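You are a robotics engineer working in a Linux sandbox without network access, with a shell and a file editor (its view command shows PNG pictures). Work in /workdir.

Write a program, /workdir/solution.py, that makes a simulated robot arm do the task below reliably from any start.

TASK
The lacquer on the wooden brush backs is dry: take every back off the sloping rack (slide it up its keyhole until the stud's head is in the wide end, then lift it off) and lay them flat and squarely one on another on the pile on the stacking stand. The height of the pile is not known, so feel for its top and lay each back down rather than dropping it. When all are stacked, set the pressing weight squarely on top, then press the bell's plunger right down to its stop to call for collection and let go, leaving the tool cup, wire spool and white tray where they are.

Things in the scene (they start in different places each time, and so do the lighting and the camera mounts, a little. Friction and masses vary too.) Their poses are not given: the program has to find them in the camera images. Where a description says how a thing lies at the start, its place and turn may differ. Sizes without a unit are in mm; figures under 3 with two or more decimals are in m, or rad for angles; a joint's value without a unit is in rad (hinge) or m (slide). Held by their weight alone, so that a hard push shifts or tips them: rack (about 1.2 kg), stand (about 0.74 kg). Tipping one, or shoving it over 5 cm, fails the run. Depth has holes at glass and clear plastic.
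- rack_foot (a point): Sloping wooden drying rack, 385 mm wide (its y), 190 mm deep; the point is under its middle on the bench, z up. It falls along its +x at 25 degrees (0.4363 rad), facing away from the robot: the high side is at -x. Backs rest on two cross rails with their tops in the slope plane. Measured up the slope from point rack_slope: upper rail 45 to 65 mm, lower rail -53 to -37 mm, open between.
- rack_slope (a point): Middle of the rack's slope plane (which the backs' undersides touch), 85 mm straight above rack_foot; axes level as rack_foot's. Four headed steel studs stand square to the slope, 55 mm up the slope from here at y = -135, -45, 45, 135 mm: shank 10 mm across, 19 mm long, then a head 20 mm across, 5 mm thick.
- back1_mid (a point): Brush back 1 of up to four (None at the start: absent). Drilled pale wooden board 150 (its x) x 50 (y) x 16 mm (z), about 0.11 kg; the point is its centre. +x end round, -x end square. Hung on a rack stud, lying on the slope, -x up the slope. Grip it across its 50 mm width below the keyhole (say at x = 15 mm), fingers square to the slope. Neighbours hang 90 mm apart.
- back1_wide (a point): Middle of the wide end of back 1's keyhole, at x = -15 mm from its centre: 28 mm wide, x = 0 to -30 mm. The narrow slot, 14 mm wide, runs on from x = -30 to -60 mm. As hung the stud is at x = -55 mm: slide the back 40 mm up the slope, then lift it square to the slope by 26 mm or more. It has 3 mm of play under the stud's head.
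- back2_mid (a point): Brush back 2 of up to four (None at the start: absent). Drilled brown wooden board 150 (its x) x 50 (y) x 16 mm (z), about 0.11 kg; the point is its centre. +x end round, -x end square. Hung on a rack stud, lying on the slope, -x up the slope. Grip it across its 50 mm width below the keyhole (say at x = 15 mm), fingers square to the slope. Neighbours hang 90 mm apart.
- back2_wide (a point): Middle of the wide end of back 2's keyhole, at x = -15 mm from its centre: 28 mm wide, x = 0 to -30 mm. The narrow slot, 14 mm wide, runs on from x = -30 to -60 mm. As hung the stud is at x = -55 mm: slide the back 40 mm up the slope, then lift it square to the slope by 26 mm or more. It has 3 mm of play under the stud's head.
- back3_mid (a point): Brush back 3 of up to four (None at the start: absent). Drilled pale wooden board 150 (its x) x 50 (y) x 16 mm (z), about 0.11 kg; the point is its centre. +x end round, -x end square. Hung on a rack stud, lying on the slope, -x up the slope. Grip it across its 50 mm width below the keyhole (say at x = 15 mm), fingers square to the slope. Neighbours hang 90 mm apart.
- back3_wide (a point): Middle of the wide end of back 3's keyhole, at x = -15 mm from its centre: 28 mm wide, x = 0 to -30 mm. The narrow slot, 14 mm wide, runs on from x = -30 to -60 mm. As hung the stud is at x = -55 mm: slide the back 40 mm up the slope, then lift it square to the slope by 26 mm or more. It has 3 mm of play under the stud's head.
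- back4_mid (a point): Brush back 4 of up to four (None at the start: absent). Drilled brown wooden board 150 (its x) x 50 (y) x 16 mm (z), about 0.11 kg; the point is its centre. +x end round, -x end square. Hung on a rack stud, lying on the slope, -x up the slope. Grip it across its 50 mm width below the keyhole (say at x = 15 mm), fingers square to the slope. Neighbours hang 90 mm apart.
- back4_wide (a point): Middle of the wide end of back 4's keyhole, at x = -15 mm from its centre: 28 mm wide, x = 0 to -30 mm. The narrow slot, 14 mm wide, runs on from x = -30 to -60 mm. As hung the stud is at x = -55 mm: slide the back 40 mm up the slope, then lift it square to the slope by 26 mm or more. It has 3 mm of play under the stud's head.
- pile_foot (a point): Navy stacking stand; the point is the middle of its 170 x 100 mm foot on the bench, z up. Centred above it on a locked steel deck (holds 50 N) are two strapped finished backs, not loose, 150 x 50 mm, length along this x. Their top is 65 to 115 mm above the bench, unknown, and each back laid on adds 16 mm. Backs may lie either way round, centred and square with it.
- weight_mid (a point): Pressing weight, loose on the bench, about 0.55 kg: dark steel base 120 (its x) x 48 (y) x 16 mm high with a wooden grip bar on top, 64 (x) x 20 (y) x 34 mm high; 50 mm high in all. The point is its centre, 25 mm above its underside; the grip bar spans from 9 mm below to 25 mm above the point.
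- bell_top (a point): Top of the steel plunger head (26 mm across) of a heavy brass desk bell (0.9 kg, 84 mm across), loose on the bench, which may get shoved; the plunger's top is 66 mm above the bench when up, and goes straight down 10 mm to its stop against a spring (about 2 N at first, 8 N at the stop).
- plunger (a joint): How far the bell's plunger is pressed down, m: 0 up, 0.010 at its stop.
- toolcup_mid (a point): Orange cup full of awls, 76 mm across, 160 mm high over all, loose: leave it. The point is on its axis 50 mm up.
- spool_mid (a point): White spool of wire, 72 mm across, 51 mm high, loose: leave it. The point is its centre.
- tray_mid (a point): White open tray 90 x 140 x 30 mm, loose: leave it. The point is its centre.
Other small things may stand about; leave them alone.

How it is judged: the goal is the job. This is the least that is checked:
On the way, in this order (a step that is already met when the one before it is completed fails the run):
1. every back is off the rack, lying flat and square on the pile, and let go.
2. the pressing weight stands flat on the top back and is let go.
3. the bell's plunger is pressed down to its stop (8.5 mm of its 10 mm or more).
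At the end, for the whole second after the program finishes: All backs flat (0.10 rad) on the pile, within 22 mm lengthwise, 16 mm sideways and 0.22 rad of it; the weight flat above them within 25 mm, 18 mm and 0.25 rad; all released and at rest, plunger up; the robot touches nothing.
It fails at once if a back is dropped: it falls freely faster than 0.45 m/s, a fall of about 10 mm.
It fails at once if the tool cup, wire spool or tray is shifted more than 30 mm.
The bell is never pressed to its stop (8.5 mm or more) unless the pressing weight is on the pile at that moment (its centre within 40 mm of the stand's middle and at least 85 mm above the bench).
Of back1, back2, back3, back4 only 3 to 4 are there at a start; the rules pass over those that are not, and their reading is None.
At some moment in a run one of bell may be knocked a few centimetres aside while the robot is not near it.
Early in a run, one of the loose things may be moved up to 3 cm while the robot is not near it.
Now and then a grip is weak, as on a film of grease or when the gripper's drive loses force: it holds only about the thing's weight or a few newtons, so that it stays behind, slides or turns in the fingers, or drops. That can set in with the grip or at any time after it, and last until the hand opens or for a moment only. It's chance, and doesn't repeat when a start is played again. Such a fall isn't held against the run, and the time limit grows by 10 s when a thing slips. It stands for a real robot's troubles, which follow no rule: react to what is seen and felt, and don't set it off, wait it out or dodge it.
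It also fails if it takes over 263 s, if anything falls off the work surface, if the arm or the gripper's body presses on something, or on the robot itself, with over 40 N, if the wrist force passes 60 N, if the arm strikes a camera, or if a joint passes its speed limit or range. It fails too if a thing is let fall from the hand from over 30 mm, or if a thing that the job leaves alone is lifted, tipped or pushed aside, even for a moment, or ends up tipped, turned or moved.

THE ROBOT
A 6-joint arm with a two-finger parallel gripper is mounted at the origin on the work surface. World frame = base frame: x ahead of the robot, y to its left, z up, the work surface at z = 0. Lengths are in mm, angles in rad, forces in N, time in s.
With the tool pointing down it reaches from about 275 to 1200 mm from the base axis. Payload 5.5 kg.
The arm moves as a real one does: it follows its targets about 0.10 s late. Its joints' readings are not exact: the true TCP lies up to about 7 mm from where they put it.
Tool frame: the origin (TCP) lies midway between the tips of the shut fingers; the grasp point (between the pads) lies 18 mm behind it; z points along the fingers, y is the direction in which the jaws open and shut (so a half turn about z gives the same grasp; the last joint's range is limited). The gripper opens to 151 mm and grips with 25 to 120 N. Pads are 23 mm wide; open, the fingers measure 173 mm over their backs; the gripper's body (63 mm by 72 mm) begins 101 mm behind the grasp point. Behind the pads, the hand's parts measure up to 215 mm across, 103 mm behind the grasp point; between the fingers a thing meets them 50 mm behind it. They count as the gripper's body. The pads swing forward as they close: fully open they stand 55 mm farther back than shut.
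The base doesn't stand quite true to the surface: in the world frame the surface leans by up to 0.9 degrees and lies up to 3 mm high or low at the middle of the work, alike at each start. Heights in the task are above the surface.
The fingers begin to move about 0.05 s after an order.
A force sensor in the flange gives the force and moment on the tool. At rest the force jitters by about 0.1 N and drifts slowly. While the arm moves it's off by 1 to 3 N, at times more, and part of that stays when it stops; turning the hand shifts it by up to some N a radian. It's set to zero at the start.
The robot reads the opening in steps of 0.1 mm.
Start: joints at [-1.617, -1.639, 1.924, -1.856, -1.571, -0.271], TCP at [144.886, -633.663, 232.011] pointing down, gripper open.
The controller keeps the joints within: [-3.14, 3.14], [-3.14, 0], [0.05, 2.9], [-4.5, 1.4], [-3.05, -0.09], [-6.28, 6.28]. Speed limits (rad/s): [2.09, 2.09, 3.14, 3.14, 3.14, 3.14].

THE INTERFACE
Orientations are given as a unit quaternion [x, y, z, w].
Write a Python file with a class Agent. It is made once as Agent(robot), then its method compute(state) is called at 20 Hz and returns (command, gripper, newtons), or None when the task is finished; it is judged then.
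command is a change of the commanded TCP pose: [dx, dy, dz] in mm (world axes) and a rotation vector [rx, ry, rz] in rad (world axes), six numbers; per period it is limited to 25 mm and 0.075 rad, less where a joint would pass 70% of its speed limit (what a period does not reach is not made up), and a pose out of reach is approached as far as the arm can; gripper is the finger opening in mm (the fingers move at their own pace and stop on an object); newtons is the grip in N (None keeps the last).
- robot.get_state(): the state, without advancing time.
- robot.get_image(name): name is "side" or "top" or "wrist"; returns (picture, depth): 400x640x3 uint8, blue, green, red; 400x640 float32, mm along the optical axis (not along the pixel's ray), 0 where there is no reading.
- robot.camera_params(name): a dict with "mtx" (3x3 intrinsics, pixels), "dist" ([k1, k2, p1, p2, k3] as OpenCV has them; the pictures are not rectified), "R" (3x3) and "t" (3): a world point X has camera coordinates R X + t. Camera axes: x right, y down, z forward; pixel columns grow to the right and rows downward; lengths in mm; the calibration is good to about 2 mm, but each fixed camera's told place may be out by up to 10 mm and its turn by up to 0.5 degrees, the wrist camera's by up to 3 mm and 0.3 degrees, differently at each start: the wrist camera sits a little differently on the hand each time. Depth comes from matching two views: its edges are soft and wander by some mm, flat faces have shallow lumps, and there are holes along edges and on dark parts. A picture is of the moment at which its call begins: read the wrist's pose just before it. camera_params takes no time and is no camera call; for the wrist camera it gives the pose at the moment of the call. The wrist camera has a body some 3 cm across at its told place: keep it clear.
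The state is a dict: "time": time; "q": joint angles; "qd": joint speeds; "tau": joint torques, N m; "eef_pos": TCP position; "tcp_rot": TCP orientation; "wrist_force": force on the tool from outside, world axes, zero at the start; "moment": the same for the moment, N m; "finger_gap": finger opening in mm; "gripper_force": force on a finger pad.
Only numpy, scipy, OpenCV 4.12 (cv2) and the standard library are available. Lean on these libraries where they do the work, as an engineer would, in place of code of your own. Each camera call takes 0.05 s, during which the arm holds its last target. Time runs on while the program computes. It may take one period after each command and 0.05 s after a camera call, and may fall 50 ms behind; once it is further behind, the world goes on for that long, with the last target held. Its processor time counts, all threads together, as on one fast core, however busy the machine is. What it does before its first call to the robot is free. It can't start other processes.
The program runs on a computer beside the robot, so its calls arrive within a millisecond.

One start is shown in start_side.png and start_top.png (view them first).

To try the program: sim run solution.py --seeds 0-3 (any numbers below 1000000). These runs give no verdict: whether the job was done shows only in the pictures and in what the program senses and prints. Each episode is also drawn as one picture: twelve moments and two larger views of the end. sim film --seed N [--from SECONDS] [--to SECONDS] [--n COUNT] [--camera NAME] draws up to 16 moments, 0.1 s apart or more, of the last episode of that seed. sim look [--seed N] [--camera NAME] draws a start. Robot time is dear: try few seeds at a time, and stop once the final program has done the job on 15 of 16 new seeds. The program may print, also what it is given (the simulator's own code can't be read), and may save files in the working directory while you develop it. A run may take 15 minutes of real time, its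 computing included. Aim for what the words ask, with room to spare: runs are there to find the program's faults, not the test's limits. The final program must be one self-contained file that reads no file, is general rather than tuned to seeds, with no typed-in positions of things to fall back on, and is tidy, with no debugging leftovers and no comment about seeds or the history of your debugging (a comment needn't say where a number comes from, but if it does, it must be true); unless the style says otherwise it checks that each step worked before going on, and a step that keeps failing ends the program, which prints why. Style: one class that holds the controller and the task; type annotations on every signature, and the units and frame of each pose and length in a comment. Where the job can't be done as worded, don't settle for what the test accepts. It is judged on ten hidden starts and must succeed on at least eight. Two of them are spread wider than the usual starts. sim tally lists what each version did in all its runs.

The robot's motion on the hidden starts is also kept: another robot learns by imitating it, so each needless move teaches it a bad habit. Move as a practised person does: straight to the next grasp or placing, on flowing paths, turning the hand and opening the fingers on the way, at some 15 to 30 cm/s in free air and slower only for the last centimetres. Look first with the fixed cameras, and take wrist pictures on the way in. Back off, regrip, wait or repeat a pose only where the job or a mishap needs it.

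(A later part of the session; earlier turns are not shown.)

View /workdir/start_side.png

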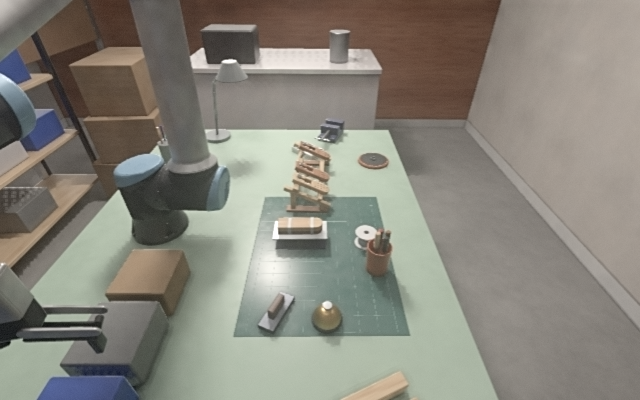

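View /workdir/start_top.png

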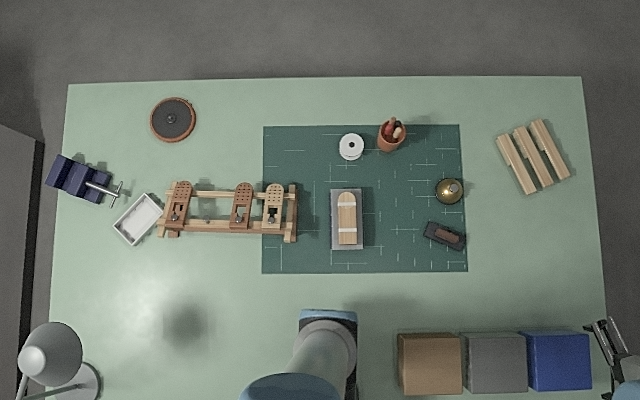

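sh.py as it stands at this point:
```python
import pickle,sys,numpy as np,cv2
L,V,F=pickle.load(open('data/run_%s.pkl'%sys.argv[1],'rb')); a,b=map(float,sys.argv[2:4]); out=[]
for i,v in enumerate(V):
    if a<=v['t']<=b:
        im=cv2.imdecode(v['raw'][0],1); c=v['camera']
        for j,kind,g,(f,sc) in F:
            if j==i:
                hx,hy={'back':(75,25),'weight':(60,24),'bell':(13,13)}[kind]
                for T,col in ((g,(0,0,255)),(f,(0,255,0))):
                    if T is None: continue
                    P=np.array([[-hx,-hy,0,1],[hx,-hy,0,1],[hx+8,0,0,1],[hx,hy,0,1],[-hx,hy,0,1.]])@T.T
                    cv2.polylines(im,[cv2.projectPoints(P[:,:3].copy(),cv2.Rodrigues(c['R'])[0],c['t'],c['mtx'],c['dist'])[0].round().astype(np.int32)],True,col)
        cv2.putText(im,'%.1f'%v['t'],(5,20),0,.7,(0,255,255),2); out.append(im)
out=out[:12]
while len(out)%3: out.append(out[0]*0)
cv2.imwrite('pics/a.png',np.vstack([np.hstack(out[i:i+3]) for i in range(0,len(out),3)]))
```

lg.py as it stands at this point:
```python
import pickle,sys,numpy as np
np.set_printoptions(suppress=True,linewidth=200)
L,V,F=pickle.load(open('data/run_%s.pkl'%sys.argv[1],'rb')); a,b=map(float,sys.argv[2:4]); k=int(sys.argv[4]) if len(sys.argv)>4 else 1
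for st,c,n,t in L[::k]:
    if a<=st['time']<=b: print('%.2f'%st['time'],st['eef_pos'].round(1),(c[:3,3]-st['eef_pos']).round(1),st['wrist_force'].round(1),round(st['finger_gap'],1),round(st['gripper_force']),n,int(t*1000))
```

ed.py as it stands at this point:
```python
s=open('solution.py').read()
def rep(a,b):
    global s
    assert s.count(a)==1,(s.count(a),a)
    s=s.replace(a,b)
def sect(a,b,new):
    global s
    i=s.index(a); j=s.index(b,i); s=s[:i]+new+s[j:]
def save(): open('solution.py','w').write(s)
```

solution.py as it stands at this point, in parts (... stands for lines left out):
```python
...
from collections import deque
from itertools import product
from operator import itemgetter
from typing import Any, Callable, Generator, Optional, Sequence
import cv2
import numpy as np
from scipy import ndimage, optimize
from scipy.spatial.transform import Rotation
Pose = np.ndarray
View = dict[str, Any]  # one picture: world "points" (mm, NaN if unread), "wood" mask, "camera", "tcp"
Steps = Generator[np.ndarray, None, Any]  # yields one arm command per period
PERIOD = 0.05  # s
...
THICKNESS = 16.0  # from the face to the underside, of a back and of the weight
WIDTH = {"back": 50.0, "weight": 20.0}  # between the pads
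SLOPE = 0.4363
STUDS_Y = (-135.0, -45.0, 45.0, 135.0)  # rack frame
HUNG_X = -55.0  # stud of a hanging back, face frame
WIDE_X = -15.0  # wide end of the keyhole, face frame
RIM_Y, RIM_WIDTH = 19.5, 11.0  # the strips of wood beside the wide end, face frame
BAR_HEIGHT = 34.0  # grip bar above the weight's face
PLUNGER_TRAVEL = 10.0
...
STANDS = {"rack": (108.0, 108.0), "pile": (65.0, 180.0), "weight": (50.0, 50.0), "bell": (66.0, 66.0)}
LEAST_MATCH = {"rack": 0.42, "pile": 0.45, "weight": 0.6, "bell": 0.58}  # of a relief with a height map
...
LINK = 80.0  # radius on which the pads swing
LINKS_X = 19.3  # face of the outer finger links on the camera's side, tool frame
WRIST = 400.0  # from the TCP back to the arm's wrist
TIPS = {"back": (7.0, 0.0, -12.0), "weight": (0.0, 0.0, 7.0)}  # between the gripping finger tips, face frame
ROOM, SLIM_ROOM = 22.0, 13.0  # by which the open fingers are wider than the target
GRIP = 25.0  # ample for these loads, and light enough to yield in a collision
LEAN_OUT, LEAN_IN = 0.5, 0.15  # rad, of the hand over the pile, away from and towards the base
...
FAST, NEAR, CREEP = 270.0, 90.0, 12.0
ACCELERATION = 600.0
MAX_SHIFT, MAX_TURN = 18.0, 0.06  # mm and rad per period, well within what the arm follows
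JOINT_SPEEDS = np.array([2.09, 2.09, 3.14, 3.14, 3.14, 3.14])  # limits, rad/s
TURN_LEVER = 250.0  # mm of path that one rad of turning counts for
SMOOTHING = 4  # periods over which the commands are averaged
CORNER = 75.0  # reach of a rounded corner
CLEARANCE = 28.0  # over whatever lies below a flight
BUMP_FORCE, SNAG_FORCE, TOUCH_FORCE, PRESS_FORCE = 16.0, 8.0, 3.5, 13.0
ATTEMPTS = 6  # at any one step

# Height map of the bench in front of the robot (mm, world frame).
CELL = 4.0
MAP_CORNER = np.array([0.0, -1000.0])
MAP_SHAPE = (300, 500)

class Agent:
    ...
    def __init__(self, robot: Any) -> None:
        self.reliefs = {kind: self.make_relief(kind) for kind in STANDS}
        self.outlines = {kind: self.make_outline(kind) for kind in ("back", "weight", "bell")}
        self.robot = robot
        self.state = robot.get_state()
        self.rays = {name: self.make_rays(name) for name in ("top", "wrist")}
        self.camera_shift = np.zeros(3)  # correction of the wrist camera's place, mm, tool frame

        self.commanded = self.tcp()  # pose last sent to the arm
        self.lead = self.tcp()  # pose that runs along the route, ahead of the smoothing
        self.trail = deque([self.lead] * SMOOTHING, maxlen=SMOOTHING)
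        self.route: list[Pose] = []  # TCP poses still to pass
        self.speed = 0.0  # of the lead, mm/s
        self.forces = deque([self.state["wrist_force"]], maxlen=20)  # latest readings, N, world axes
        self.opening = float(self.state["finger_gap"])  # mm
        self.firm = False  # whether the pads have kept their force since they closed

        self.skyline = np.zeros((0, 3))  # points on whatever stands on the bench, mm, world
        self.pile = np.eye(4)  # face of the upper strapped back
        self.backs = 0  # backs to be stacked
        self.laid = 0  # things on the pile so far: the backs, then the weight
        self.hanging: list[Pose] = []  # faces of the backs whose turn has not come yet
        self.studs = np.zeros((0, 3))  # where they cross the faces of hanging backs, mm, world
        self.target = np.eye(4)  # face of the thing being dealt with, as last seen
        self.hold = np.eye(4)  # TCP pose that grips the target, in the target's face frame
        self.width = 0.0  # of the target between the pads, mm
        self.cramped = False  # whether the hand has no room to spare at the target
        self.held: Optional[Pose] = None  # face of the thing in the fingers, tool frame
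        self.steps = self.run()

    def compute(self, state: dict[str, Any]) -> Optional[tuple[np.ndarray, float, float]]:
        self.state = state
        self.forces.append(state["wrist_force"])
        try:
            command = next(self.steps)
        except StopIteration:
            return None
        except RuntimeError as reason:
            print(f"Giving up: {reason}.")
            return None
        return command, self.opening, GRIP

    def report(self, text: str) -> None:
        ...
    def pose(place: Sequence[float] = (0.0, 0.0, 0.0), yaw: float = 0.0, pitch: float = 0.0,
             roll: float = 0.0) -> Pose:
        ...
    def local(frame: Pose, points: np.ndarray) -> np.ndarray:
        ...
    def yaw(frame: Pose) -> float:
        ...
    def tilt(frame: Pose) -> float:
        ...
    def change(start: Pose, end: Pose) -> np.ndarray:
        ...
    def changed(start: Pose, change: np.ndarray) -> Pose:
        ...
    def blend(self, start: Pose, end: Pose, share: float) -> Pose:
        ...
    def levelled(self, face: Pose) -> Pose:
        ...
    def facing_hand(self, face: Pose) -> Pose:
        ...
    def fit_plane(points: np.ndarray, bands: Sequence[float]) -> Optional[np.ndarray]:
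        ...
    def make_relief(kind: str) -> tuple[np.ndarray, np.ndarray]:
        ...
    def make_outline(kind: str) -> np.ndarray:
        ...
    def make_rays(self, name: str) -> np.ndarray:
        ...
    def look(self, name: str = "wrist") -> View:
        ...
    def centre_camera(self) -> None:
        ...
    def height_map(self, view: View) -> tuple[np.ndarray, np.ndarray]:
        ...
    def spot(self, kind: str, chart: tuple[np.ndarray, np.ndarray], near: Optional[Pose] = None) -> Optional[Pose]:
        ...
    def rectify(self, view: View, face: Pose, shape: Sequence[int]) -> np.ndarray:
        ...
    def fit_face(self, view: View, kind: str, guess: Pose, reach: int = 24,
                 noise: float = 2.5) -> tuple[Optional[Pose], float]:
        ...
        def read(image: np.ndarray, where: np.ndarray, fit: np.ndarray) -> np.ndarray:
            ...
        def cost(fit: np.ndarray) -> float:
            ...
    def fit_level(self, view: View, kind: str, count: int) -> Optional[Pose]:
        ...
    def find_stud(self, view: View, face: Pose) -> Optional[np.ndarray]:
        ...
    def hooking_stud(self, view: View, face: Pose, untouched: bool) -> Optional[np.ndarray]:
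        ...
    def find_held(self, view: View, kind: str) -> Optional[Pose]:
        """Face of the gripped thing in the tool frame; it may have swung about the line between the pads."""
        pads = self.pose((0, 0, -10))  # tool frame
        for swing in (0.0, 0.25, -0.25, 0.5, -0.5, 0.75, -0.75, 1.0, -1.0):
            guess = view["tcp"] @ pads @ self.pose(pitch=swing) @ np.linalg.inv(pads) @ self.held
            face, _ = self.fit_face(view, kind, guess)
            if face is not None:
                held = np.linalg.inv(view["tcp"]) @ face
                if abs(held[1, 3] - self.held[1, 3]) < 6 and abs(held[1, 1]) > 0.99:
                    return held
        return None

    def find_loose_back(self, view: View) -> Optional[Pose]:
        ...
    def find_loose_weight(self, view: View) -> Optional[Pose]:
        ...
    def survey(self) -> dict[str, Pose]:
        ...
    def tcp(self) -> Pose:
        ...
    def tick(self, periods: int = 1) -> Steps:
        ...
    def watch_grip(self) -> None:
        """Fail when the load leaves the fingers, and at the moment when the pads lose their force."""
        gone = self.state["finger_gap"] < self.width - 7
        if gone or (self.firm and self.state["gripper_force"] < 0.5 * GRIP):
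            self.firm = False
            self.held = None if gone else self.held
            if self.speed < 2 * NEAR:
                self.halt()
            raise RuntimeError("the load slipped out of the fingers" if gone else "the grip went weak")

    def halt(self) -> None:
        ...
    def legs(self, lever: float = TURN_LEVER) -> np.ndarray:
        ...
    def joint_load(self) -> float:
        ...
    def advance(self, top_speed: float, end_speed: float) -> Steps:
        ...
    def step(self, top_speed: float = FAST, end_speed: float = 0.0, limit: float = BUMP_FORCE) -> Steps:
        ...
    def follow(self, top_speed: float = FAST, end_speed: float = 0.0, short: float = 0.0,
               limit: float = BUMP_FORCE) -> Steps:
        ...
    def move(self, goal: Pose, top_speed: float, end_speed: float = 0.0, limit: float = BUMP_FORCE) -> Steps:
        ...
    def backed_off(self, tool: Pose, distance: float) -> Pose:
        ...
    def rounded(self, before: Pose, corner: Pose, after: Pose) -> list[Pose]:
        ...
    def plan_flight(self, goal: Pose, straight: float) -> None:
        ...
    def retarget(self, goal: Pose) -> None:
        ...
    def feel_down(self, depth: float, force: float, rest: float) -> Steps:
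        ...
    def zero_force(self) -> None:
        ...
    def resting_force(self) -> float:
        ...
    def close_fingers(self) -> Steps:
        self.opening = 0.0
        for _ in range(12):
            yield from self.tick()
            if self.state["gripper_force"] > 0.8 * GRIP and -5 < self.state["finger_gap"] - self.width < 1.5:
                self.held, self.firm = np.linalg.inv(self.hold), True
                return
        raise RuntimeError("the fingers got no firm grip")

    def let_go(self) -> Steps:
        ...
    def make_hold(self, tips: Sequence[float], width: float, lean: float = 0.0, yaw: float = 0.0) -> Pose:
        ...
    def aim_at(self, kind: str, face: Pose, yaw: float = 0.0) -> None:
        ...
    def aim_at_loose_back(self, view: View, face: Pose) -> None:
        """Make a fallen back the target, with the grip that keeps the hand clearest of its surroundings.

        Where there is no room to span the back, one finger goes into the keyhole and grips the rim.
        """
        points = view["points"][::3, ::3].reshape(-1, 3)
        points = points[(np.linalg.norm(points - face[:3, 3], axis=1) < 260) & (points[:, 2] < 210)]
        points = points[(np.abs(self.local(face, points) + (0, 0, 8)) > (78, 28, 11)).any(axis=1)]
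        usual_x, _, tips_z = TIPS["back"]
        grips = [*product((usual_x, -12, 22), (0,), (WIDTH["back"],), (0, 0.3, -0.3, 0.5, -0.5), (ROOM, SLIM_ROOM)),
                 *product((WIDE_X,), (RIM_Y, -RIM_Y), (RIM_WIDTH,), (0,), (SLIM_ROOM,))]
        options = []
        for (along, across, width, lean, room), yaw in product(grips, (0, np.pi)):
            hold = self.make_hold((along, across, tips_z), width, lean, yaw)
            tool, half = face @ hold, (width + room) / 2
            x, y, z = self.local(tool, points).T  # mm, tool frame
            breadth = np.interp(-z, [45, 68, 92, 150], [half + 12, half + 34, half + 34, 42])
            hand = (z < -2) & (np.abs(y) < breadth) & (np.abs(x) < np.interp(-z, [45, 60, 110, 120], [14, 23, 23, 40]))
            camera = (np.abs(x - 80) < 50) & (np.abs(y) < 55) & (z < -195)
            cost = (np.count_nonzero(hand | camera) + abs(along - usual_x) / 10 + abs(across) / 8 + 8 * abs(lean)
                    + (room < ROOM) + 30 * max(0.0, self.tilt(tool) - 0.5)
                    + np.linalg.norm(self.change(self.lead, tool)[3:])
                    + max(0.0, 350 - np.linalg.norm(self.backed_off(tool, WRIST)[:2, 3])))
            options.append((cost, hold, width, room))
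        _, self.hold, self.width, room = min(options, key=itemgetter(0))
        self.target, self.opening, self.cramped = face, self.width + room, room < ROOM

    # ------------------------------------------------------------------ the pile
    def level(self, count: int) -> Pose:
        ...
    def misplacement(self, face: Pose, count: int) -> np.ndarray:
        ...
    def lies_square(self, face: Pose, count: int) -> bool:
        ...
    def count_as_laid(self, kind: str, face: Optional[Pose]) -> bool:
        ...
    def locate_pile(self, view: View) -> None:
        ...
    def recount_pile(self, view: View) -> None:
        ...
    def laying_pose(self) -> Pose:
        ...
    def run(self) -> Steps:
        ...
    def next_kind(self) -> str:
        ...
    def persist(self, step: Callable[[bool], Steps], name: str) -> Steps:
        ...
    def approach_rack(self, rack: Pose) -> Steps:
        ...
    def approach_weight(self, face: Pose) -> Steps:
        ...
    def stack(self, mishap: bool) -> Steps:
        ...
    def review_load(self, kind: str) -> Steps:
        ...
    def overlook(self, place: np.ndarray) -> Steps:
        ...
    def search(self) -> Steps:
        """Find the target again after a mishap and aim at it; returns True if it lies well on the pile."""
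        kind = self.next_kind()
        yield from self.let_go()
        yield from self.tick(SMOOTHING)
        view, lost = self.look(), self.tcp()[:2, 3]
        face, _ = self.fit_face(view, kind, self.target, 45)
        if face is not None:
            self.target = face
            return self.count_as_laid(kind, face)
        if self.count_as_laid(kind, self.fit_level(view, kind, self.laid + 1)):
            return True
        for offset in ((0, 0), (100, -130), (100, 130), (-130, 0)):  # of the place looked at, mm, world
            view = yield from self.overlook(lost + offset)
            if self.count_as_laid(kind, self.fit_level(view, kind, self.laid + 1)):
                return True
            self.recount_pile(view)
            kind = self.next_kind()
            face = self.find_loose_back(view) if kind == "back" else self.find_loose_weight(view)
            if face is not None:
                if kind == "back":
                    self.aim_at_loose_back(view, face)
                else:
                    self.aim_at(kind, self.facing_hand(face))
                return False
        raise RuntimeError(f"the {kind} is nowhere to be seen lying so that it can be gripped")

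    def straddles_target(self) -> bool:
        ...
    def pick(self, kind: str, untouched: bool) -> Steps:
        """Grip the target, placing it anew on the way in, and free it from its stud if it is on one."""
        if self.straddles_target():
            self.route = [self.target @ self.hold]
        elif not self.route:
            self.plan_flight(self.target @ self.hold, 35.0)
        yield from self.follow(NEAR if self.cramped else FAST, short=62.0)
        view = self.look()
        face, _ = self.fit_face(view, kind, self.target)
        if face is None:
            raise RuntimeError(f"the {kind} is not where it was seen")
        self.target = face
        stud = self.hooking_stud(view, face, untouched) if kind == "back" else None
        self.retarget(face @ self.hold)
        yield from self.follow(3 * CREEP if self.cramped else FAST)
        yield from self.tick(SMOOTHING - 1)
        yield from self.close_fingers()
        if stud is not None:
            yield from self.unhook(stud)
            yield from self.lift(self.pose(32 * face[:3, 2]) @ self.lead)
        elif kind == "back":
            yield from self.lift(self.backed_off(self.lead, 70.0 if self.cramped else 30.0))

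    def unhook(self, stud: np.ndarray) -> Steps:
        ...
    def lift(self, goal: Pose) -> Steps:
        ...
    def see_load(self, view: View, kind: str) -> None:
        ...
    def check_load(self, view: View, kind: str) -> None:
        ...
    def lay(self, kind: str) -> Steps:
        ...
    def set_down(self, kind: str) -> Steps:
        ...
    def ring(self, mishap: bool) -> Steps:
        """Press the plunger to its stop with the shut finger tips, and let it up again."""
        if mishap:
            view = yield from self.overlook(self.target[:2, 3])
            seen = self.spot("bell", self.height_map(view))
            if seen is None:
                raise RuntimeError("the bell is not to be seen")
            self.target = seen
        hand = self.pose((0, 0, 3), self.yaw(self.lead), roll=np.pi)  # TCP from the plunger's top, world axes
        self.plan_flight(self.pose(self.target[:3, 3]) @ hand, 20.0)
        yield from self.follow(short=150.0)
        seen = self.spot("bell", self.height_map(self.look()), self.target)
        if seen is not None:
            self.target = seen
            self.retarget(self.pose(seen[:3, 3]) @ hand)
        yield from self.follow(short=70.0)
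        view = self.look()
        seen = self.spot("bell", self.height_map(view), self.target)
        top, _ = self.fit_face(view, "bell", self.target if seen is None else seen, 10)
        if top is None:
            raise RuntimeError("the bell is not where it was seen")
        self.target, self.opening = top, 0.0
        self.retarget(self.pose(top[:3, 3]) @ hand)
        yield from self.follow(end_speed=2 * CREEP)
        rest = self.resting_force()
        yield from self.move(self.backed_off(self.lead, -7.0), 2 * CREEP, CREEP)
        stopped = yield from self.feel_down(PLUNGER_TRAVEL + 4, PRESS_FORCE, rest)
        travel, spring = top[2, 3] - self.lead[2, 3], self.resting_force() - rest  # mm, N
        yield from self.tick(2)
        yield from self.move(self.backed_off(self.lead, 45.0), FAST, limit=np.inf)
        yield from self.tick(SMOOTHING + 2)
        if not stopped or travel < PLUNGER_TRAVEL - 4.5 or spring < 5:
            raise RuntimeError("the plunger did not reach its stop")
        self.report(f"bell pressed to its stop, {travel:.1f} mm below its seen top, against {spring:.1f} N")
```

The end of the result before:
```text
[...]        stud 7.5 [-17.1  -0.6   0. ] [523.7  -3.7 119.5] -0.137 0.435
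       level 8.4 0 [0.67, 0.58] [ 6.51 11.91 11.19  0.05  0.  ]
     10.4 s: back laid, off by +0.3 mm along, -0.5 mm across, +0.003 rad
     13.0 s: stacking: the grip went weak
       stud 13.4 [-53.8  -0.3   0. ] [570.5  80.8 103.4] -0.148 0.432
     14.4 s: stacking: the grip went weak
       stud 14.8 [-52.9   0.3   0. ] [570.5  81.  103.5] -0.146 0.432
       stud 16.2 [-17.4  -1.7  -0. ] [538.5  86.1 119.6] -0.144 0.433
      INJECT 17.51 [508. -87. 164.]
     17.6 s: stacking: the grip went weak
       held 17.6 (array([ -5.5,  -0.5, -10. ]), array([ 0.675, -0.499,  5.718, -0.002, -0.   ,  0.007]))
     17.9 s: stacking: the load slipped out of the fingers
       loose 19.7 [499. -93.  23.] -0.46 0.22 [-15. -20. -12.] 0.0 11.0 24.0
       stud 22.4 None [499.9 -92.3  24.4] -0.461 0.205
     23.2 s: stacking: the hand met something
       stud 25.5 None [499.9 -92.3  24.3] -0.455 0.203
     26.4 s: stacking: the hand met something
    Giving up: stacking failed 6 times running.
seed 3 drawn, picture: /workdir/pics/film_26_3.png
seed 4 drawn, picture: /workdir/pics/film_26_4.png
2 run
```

```bash
cd /workdir; python3 sh.py 11253 19 24; python3 lg.py 11253 22.5 23.3 ; echo; python3 lg.py 11253 4.4 6.4 2; echo; python3 lg.py 11253 12.4 14.6 2; sim film --seed 4 --from 22.4 --to 23.3 --n 4 --camera side
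```

View /workdir/pics/a.png

```text
22.51 [482.4 -93.5  81.5] [-1.6 -1.  -8.9] [ 6.  -3.8  9.5] 24.0 0 persist/stack/pick/follow/step/advance 0
22.56 [481.9 -94.   78.4] [-1.2 -0.8 -7.6] [ 2.8 -2.9  1. ] 24.0 0 persist/stack/pick/follow/step/advance 0
22.61 [481.1 -94.3  75.1] [-0.5 -0.9 -6.1] [ 2.7 -1.3  0.1] 24.0 0 persist/stack/pick/follow/step/advance 0
22.66 [480.9 -94.7  72.7] [-0.4 -0.9 -5.5] [ 2.3 -1.9  6.2] 24.0 2 persist/stack/pick/follow/step/advance 0
22.71 [481.1 -95.3  71.1] [-0.7 -0.6 -5.6] [ 2.4 -3.5 10.7] 24.0 4 persist/stack/pick/follow/step/advance 1
22.76 [481.3 -95.8  69.6] [-1.  -0.4 -5.9] [ 1.2 -3.7 14.2] 24.0 5 persist/stack/pick/follow/step/advance 0
22.81 [481.5 -96.3  68. ] [-1.3 -0.2 -6.1] [ 4.9 -1.7  4.5] 24.0 1 persist/stack/pick/follow/step/advance 0
22.86 [481.1 -96.2  65.8] [-0.9 -0.6 -5.7] [ 3.6 -1.6  2.3] 24.0 1 persist/stack/pick/follow/step/advance 0
22.91 [481.4 -96.7  64.4] [ 0.2 -0.   0.7] [ 8.4 -2.  18.8] 24.0 0 persist/stack/pick/follow/step 1
22.96 [482.3 -97.4  63.6] [-0.5  0.6  2.2] [ 9.2 -3.  18.6] 24.0 0 persist/stack/pick/follow/step 0
23.01 [481.9 -97.2  63.7] [0.2 0.3 2.8] [ 2.5 -0.3  0.4] 24.0 0 persist/stack/pick/follow/step 1
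23.06 [481.6 -96.8  64.7] [ 0.7 -0.   2.5] [ 2.1 -0.5  0.9] 24.0 0 persist/stack/pick/follow/step 0
23.11 [481.9 -96.8  65.8] [ 0.4 -0.1  1.5] [ 2.3 -0.6  0.8] 24.0 0 persist/stack/pick/follow/step 1
23.16 [482.1 -96.9  66.6] [ 0.2 -0.   0.7] [ 2.  -0.6  0.8] 24.0 0 persist/stack/pick/follow/step 0
23.21 [482.3 -96.9  67.1] [-0.   0.   0.2] [ 2.2 -0.6  1. ] 24.0 0 persist/stack/search 0
23.26 [482.4 -96.9  67.3] [-0.1  0.  -0. ] [ 2.1 -1.   1. ] 24.0 0 persist/stack/search 1

4.41 [555.5  -9.3  85.2] [-2.1  0.3  1.3] [ 4.6 -1.2  2.1] 48.9 27 persist/stack/pick/unhook/follow/step/advance 0
4.51 [554.3  -9.1  85.8] [-6.8  1.   4.1] [ 5.1 -1.1 -2.1] 48.9 27 persist/stack/pick/unhook/follow/step/advance 2
4.61 [550.1  -8.5  88.3] [-10.5   1.5   5.5] [ 4.9 -1.2 -1.8] 48.9 27 persist/stack/pick/unhook/follow/step/advance 0
4.71 [543.   -7.5  92.1] [-11.4   1.6   5.5] [ 4.6 -1.1 -1.7] 48.9 27 persist/stack/pick/unhook/follow/step/advance 1
4.81 [535.1  -6.4  95.9] [-10.2   1.5   4.9] [ 4.  -1.7 -1.1] 48.9 27 persist/stack/pick/unhook/follow/step/advance 0
4.91 [527.8  -5.3  99.4] [-6.8  1.   3.2] [ 3.8 -1.1 -1.9] 48.9 27 persist/stack/pick/unhook 0
5.01 [522.7  -4.6 101.8] [-2.7  0.4  1.3] [ 3.  -0.5 -1.7] 48.9 27 persist/stack/pick/unhook 0
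5.16 [520.1  -4.2 103. ] [ 0.9 -0.2  2.3] [ 3.7 -0.8 -2. ] 48.9 27 persist/stack/pick/lift/move/follow/step/advance 2
5.26 [520.4  -4.2 104.2] [-0.1 -0.  -0.3] [ 3.6 -1.4 -2.2] 49.5 12 persist/stack/pick/lift/move/follow/step/advance 2
5.36 [521.6  -4.5 105.9] [-1.5  0.3 -2.5] [ 4.1 -0.7 -0.2] 49.6 7 persist/stack/search/let_go 0
5.46 [521.   -4.5 104.4] [-1.   0.3 -1.3] [ 3.4 -1.2 -0.9] 55.4 0 persist/stack/search/let_go 0
5.56 [520.   -4.2 103.2] [-0.   0.  -0.1] [ 3.7 -0.8 -0.7] 70.9 0 persist/stack/search 1
5.66 [520.   -4.2 103.1] [ 0. -0. -0.] [ 3.7 -0.7 -0.8] 72.0 0 persist/stack/search 0
5.86 [520.   -4.2 103.1] [ 1.3 -0.2 -0.6] [ 3.5 -1.1 -0.6] 72.0 0 persist/stack/pick/follow/step/advance 1
5.96 [520.7  -4.2 102.7] [ 6.  -0.9 -2.9] [ 2.8 -0.9 -0.2] 72.0 0 persist/stack/pick/follow/step/advance 0
6.06 [524.3  -4.8 101. ] [11.7 -1.7 -5.8] [ 2.9 -0.7 -0.5] 72.0 0 persist/stack/pick/follow/step/advance 0
6.16 [532.   -5.9  97.3] [13.4 -1.9 -6.6] [ 3.1 -1.2 -1.1] 72.0 0 persist/stack/pick/follow/step/advance 2
6.26 [541.3  -7.2  92.8] [10.7 -1.5 -5.2] [ 3.6 -1.1 -0.4] 72.0 0 persist/stack/pick/follow/step/advance 0
6.36 [549.1  -8.3  89. ] [ 6.2 -0.9 -3.1] [ 3.2 -1.4 -0.8] 72.0 0 persist/stack/pick 0

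12.41 [569.8  80.5  85.8] [ 0.   0.  -0.3] [ 3.6 -0.9 -0.1] 72.0 0 persist/stack/pick/close_fingers 0
12.51 [569.7  80.5  85.5] [ 0.1 -0.   0. ] [ 4.  -1.  -0.2] 57.7 0 persist/stack/pick/close_fingers 0
12.61 [569.9  80.5  85.7] [-0.6  0.1  0.3] [ 3.4 -0.9  2.4] 48.9 27 persist/stack/pick/unhook/follow/step/advance 0
12.71 [569.7  80.5  85.8] [-4.   0.6  2.5] [ 4.7 -1.  -0.8] 48.9 27 persist/stack/pick/unhook/follow/step/advance 1
12.81 [567.3  80.8  87.2] [-8.7  1.4  5. ] [ 4.9 -1.4 -1.8] 48.9 27 persist/stack/pick/unhook/follow/step/advance 0
12.91 [561.7  81.7  90.4] [-11.1   1.7   5.5] [ 4.1 -1.6 -1.5] 49.5 13 persist/stack/pick/unhook/follow/step/advance 2
13.01 [554.3  82.8  94.1] [ 3.6 -0.6 -1.8] [-0.4 -0.5  0.7] 49.5 12 persist/stack/search/let_go 1
13.11 [556.7  82.5  93.1] [ 1.2 -0.2 -0.8] [ 4.6 -1.2 -1.1] 63.8 0 persist/stack/search 0
13.21 [557.8  82.3  92.4] [ 0.1 -0.  -0.1] [ 3.8 -0.7 -0.3] 72.0 0 persist/stack/search 0
13.31 [557.9  82.3  92.3] [ 0.3 -0.  -0.2] [ 3.4 -0.6 -0. ] 72.0 0 persist/stack/pick/follow/step/advance 139
13.51 [558.1  82.3  92.2] [ 3.  -0.4 -1.6] [ 3.3 -0.9 -0.1] 72.0 0 persist/stack/pick/follow/step/advance 1
13.61 [559.8  82.1  91.4] [ 6.3 -0.8 -3.3] [ 3.  -0.7 -0.3] 72.0 0 persist/stack/pick/follow/step/advance 2
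13.71 [564.   81.6  89.2] [ 5.5 -0.6 -2.9] [ 3.2 -0.8 -0.4] 72.0 0 persist/stack/pick 0
13.81 [568.   81.1  87.1] [ 2.2 -0.2 -1.1] [ 4.1 -1.5 -0.9] 72.0 0 persist/stack/pick 1
13.91 [569.8  80.9  86.1] [ 0.4 -0.  -0.1] [ 3.6 -1.1 -0.7] 72.0 0 persist/stack/pick/close_fingers 0
14.01 [570.2  80.9  85.9] [0. 0. 0.] [ 3.5 -0.8 -0.4] 57.7 0 persist/stack/pick/close_fingers 0
14.11 [570.4  80.8  86.1] [-0.6  0.1  0.3] [ 3.7 -0.9  2.1] 48.9 27 persist/stack/pick/unhook/follow/step/advance 1
14.21 [570.1  80.9  86.2] [-4.   0.6  2.5] [ 4.7 -1.2 -0.6] 48.9 27 persist/stack/pick/unhook/follow/step/advance 1
14.31 [567.7  81.2  87.6] [-8.7  1.3  5. ] [ 4.3 -0.7 -2.3] 48.9 27 persist/stack/pick/unhook/follow/step/advance 2
14.41 [562.   82.   90.9] [0. 0. 0.] [ 4.9 -1.5 -1.7] 49.5 12 persist/stack/search/let_go 0
14.51 [559.1  82.5  92.6] [ 3.  -0.6 -1.8] [ 3.5 -1.3  0.9] 55.9 0 persist/stack/search/let_go 0
picture: /workdir/pics/part_3_4.png
```

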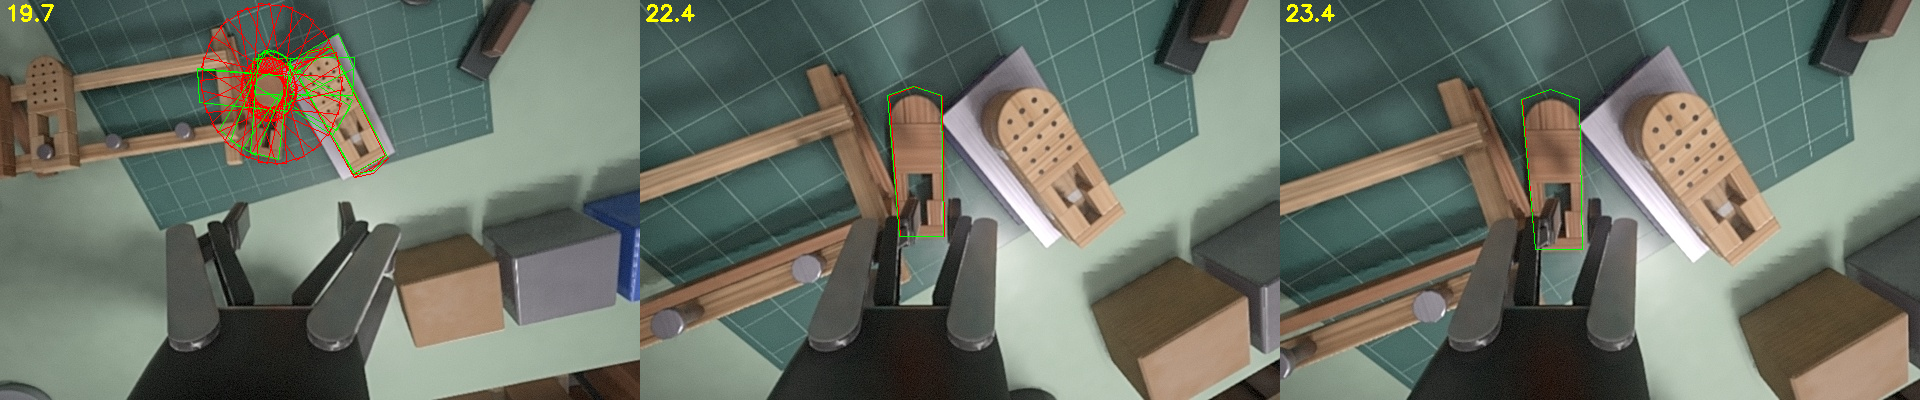

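```bash
cd /workdir; python3 - <<'E'
from ed import *
rep("breadth = np.interp(-z, [45, 68, 92, 150], [half + 12, half + 34, half + 34, 42])","breadth = half + np.interp(-z, [45, 68], [12, 34])  # swept by the hand on its way in")
rep('''        grips = [*product((usual_x, -12, 22), (0,), (WIDTH["back"],), (0, 0.3, -0.3, 0.5, -0.5), (ROOM, SLIM_ROOM)),
                 *product((WIDE_X,), (RIM_Y, -RIM_Y), (RIM_WIDTH,), (0,), (SLIM_ROOM,))]
''','''        grips = [*product((usual_x, -15, 25, -40, 45), (0,), (WIDTH["back"],), (0, 0.3, -0.3, 0.5, -0.5),
                          (ROOM, SLIM_ROOM)),
                 *product((WIDE_X,), (RIM_Y, -RIM_Y), (RIM_WIDTH,), (0, 0.25, -0.25), (SLIM_ROOM,))]
''')
rep("WRIST)[:2, 3])))","WRIST)[:2, 3]))\n                    + 25 * sum(np.allclose(hold, tried) for tried in self.tried))")
rep("self.width + room, room < ROOM\n","self.width + room, room < ROOM\n        self.tried.append(self.hold)\n")
rep("        self.held: Optional","        self.tried: list[Pose] = []  # holds tried on a fallen back since the last grip that worked\n        self.held: Optional")
rep("        self.firm = False  #","        self.grip = GRIP  # N\n        self.firm = False  #")
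rep("self.opening, GRIP\n","self.opening, self.grip\n")
rep("< 0.5 * GRIP","< 0.65 * self.grip"); rep("> 0.8 * GRIP","> 0.85 * self.grip")
rep('''        self.opening = 0.0
        for _ in range(12):''','''        """Grip the target, the harder the farther from its middle, so that it does not swing."""
        self.opening, self.grip = 0.0, max(GRIP, 1.6 * abs(self.hold[0, 3]))
        for _ in range(12):''')
rep('''70.0 if self.cramped else 30.0))
''','''70.0 if self.cramped else 30.0))
        self.tried.clear()
''')
rep("        if face is not None:\n            self.target = face\n            return","        if face is not None and not self.tried:\n            self.target = face\n            return")
rep("ATTEMPTS = 6","ATTEMPTS = 10")
rep("self.target, self.opening = top, 0.0","self.target, self.opening, self.grip = top, 0.0, GRIP")
save()
E
cat > inj.py <<'E'

# development only: open the fingers on purpose. PLAN: {things laid: (s after grip, opening, periods)}
VERB=0
def fault(s,c,names):
    d=s.__dict__.setdefault('inj',{})
    if s.held is None: d['t']=s.state['time']
    if s.laid in PLAN and s.laid not in d and s.state['time']-d['t']>PLAN[s.laid][0]:
        d[s.laid]=1; d['n']=PLAN[s.laid][2]; d['g']=PLAN[s.laid][1]; print('  INJECT',round(s.state['time'],2),s.state['eef_pos'].round())
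    if d.get('n',0)>0 and c[1]==0:
        d['n']-=1; return (c[0],d['g'],c[2])
    d['n']=0
    return c
E
(cat solution.py hooks.py inj.py; echo "PLAN={0:(1.05,52,4),1:(1.25,52,4),2:(1.5,52,4),3:(0.5,22,4),4:(1.1,22,4)}") > dev.py; sim run dev.py --seeds 5;  (cat solution.py hooks.py inj.py; echo "PLAN={0:(1.45,52,4),1:(1.15,52,4),2:(1.35,52,4),3:(1.8,52,4),4:(1.3,22,4)}") > dev.py; sim run dev.py --seeds 9
```

```text
seed 5: ran (67.68 s, 3.18 s of it while the program computed)
  peaks (forces smoothed over 0.04 s; joint_speed as a share of its limit): {'wrist_N': 31.39, 'joint_speed': 0.42}
  printed:
    tag 8198
      0.1 s: 3 backs hang on the rack
      INJECT 5.53 [569. -22. 110.]
      5.9 s: stacking: the load slipped out of the fingers
       stud 6.4 [-53.6   1.4  -0. ] [603.2 -23.6 105.3] -0.043 0.433
       stud 8.1 [-17.   -0.1  -0. ] [570.2 -20.9 121.5] -0.04 0.433
       level 9.0 0 [0.67, 0.59] [ 8.87 -2.08 11.57  0.02  0.01]
     11.1 s: back laid, off by +0.1 mm along, -0.3 mm across, +0.001 rad
      INJECT 14.62 [589.  63. 140.]
     14.7 s: stacking: the grip went weak
       held 14.7 (array([ -3.6,  -0.9, -10.9]), array([ 2.585, -0.835,  4.62 , -0.004,  0.001, -0.006]))
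     15.0 s: stacking: the load slipped out of the fingers
       loose 18.4 [756. -22.  24.] 0.22 0.01 [-15.  20. -12.] 0.0 11.0 24.0
       stud 22.1 None [756.2 -19.   23.5] 0.228 0.006
     27.8 s: back laid, off by +0.4 mm along, -0.2 mm across, -0.004 rad
      INJECT 32.22 [611. 199. 167.]
     32.3 s: stacking: the grip went weak
       held 32.3 (array([ -4.6,  -0.3, -10.8]), array([ 2.221, -0.257,  4.859, -0.001,  0.001, -0.   ]))
     32.6 s: stacking: the load slipped out of the fingers
       loose 36.0 [798. 121.  25.] -0.05 0.01 [ 45.   0. -16.] 0.0 50.0 72.0
       stud 38.2 None [798.1 124.1  23.9] -0.054 0.01
     40.0 s: stacking: the hand met something
       loose 42.2 [799. 123.  25.] -0.06 0.01 [  6.   0. -13.] 0.3 50.0 72.0
       stud 43.7 None [799.6 124.   23.3] -0.055 0.007
     45.1 s: stacking: the grip went weak
       loose 47.3 [800. 123.  25.] -0.06 0.01 [ 25.   0. -16.] 0.0 50.0 72.0
       stud 49.1 None [800.5 123.7  24. ] -0.061 0.006
     54.2 s: back laid, off by +0.6 mm along, -0.2 mm across, -0.005 rad
      INJECT 56.98 [ 539. -405.   75.]
     57.1 s: stacking: the grip went weak
       held 57.1 (array([ 0.3, -0.1, 13.1]), array([ 0.342, -0.082,  6.716,  0.001, -0.003, -0.004]))
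     57.4 s: stacking: the load slipped out of the fingers
     62.4 s: weight laid, off by +0.8 mm along, +0.2 mm across, -0.004 rad
     66.2 s: bell pressed to its stop, 11.7 mm below its seen top, against 8.5 N
seed 5 drawn, picture: /workdir/pics/film_27_5.png
1 run
seed 9: stopped at 48.58 s: the force at the wrist passed 60 N (48.58 s, 4.83 s of it while the program computed)
  peaks (forces smoothed over 0.04 s; joint_speed as a share of its limit): {'wrist_N': 62.19, 'joint_speed': 0.72}
  printed:
    tag 21138
      0.1 s: 4 backs hang on the rack
      INJECT 5.93 [655. -57. 156.]
      6.0 s: stacking: the grip went weak
       held 6.0 (array([ -4.5,  -0. , -11.1]), array([ 2.625, -0.168,  4.825,  0.003,  0.   ,  0.01 ]))
       level 6.2 0 [0.53, 0.46] [-7.71 -6.21  5.73 -0.    0.01]
       held 6.2 None
      6.4 s: stacking: the load slipped out of the fingers
       level 6.8 1 [0.0, 0.0] None
       level 8.2 1 [0.0, 0.0] None
       level 8.2 0 [0.67, 0.58] [-1.89 -1.51  1.18 -0.    0.  ]
       level 9.8 1 [0.0, 0.0] None
       level 9.8 0 [0.44, 0.4] None
       level 12.6 1 [0.0, 0.0] None
       level 12.6 0 [0.67, 0.58] [ 0.56 -0.81  1.16 -0.    0.  ]
       loose 12.6 [ 632. -176.   32.] -0.08 0.01 [-15.  20. -10.] 0.25 11.0 24.0
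       stud 16.6 None [ 627.5 -177.2   31.9] -0.078 0.008
     18.3 s: stacking: the hand met something
       level 18.5 1 [0.0, 0.0] None
       level 20.2 1 [0.0, 0.0] None
       level 20.2 0 [0.64, 0.55] [-1.79 -2.66  1.04 -0.02  0.01]
       level 21.8 1 [0.0, 0.0] None
       level 21.8 0 [0.48, 0.44] None
       level 24.6 1 [0.0, 0.0] None
       level 24.6 0 [0.67, 0.57] [ 0.43 -2.03  1.17 -0.03  0.  ]
       loose 24.6 [ 634. -178.   33.] -0.09 0.01 [-15.  20. -10.] 0.25 11.0 24.0
       stud 34.1 None [ 628.8 -177.5   31.5] -0.111 0.003
     36.1 s: stacking: the hand met something
       level 36.3 1 [0.0, 0.0] None
       level 40.1 1 [0.0, 0.0] None
       level 40.1 0 [0.67, 0.58] [ 0.43 -7.13  1.62 -0.08  0.02]
       level 41.7 1 [0.0, 0.0] None
       level 41.7 0 [0.54, 0.48] [-0.05 -9.19  0.26 -0.08  0.01]
       loose 41.7 [677. -65.  19.] -3.03 0.16 [ 44.   0. -13.] 0.3 50.0 63.0
       stud 45.6 None [682.5 -80.2  20. ] -3.05 0.046
     46.1 s: stacking: the hand met something
       level 46.3 1 [0.0, 0.0] None
     46.9 s: stacking: the hand met something
       level 47.1 1 [0.0, 0.0] None
     47.5 s: stacking: the hand met something
       level 47.7 1 [0.0, 0.0] None
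     48.1 s: stacking: the hand met something
       level 48.3 1 [0.0, 0.0] None
seed 9 drawn, picture: /workdir/pics/film_28_9.png
1 run
```

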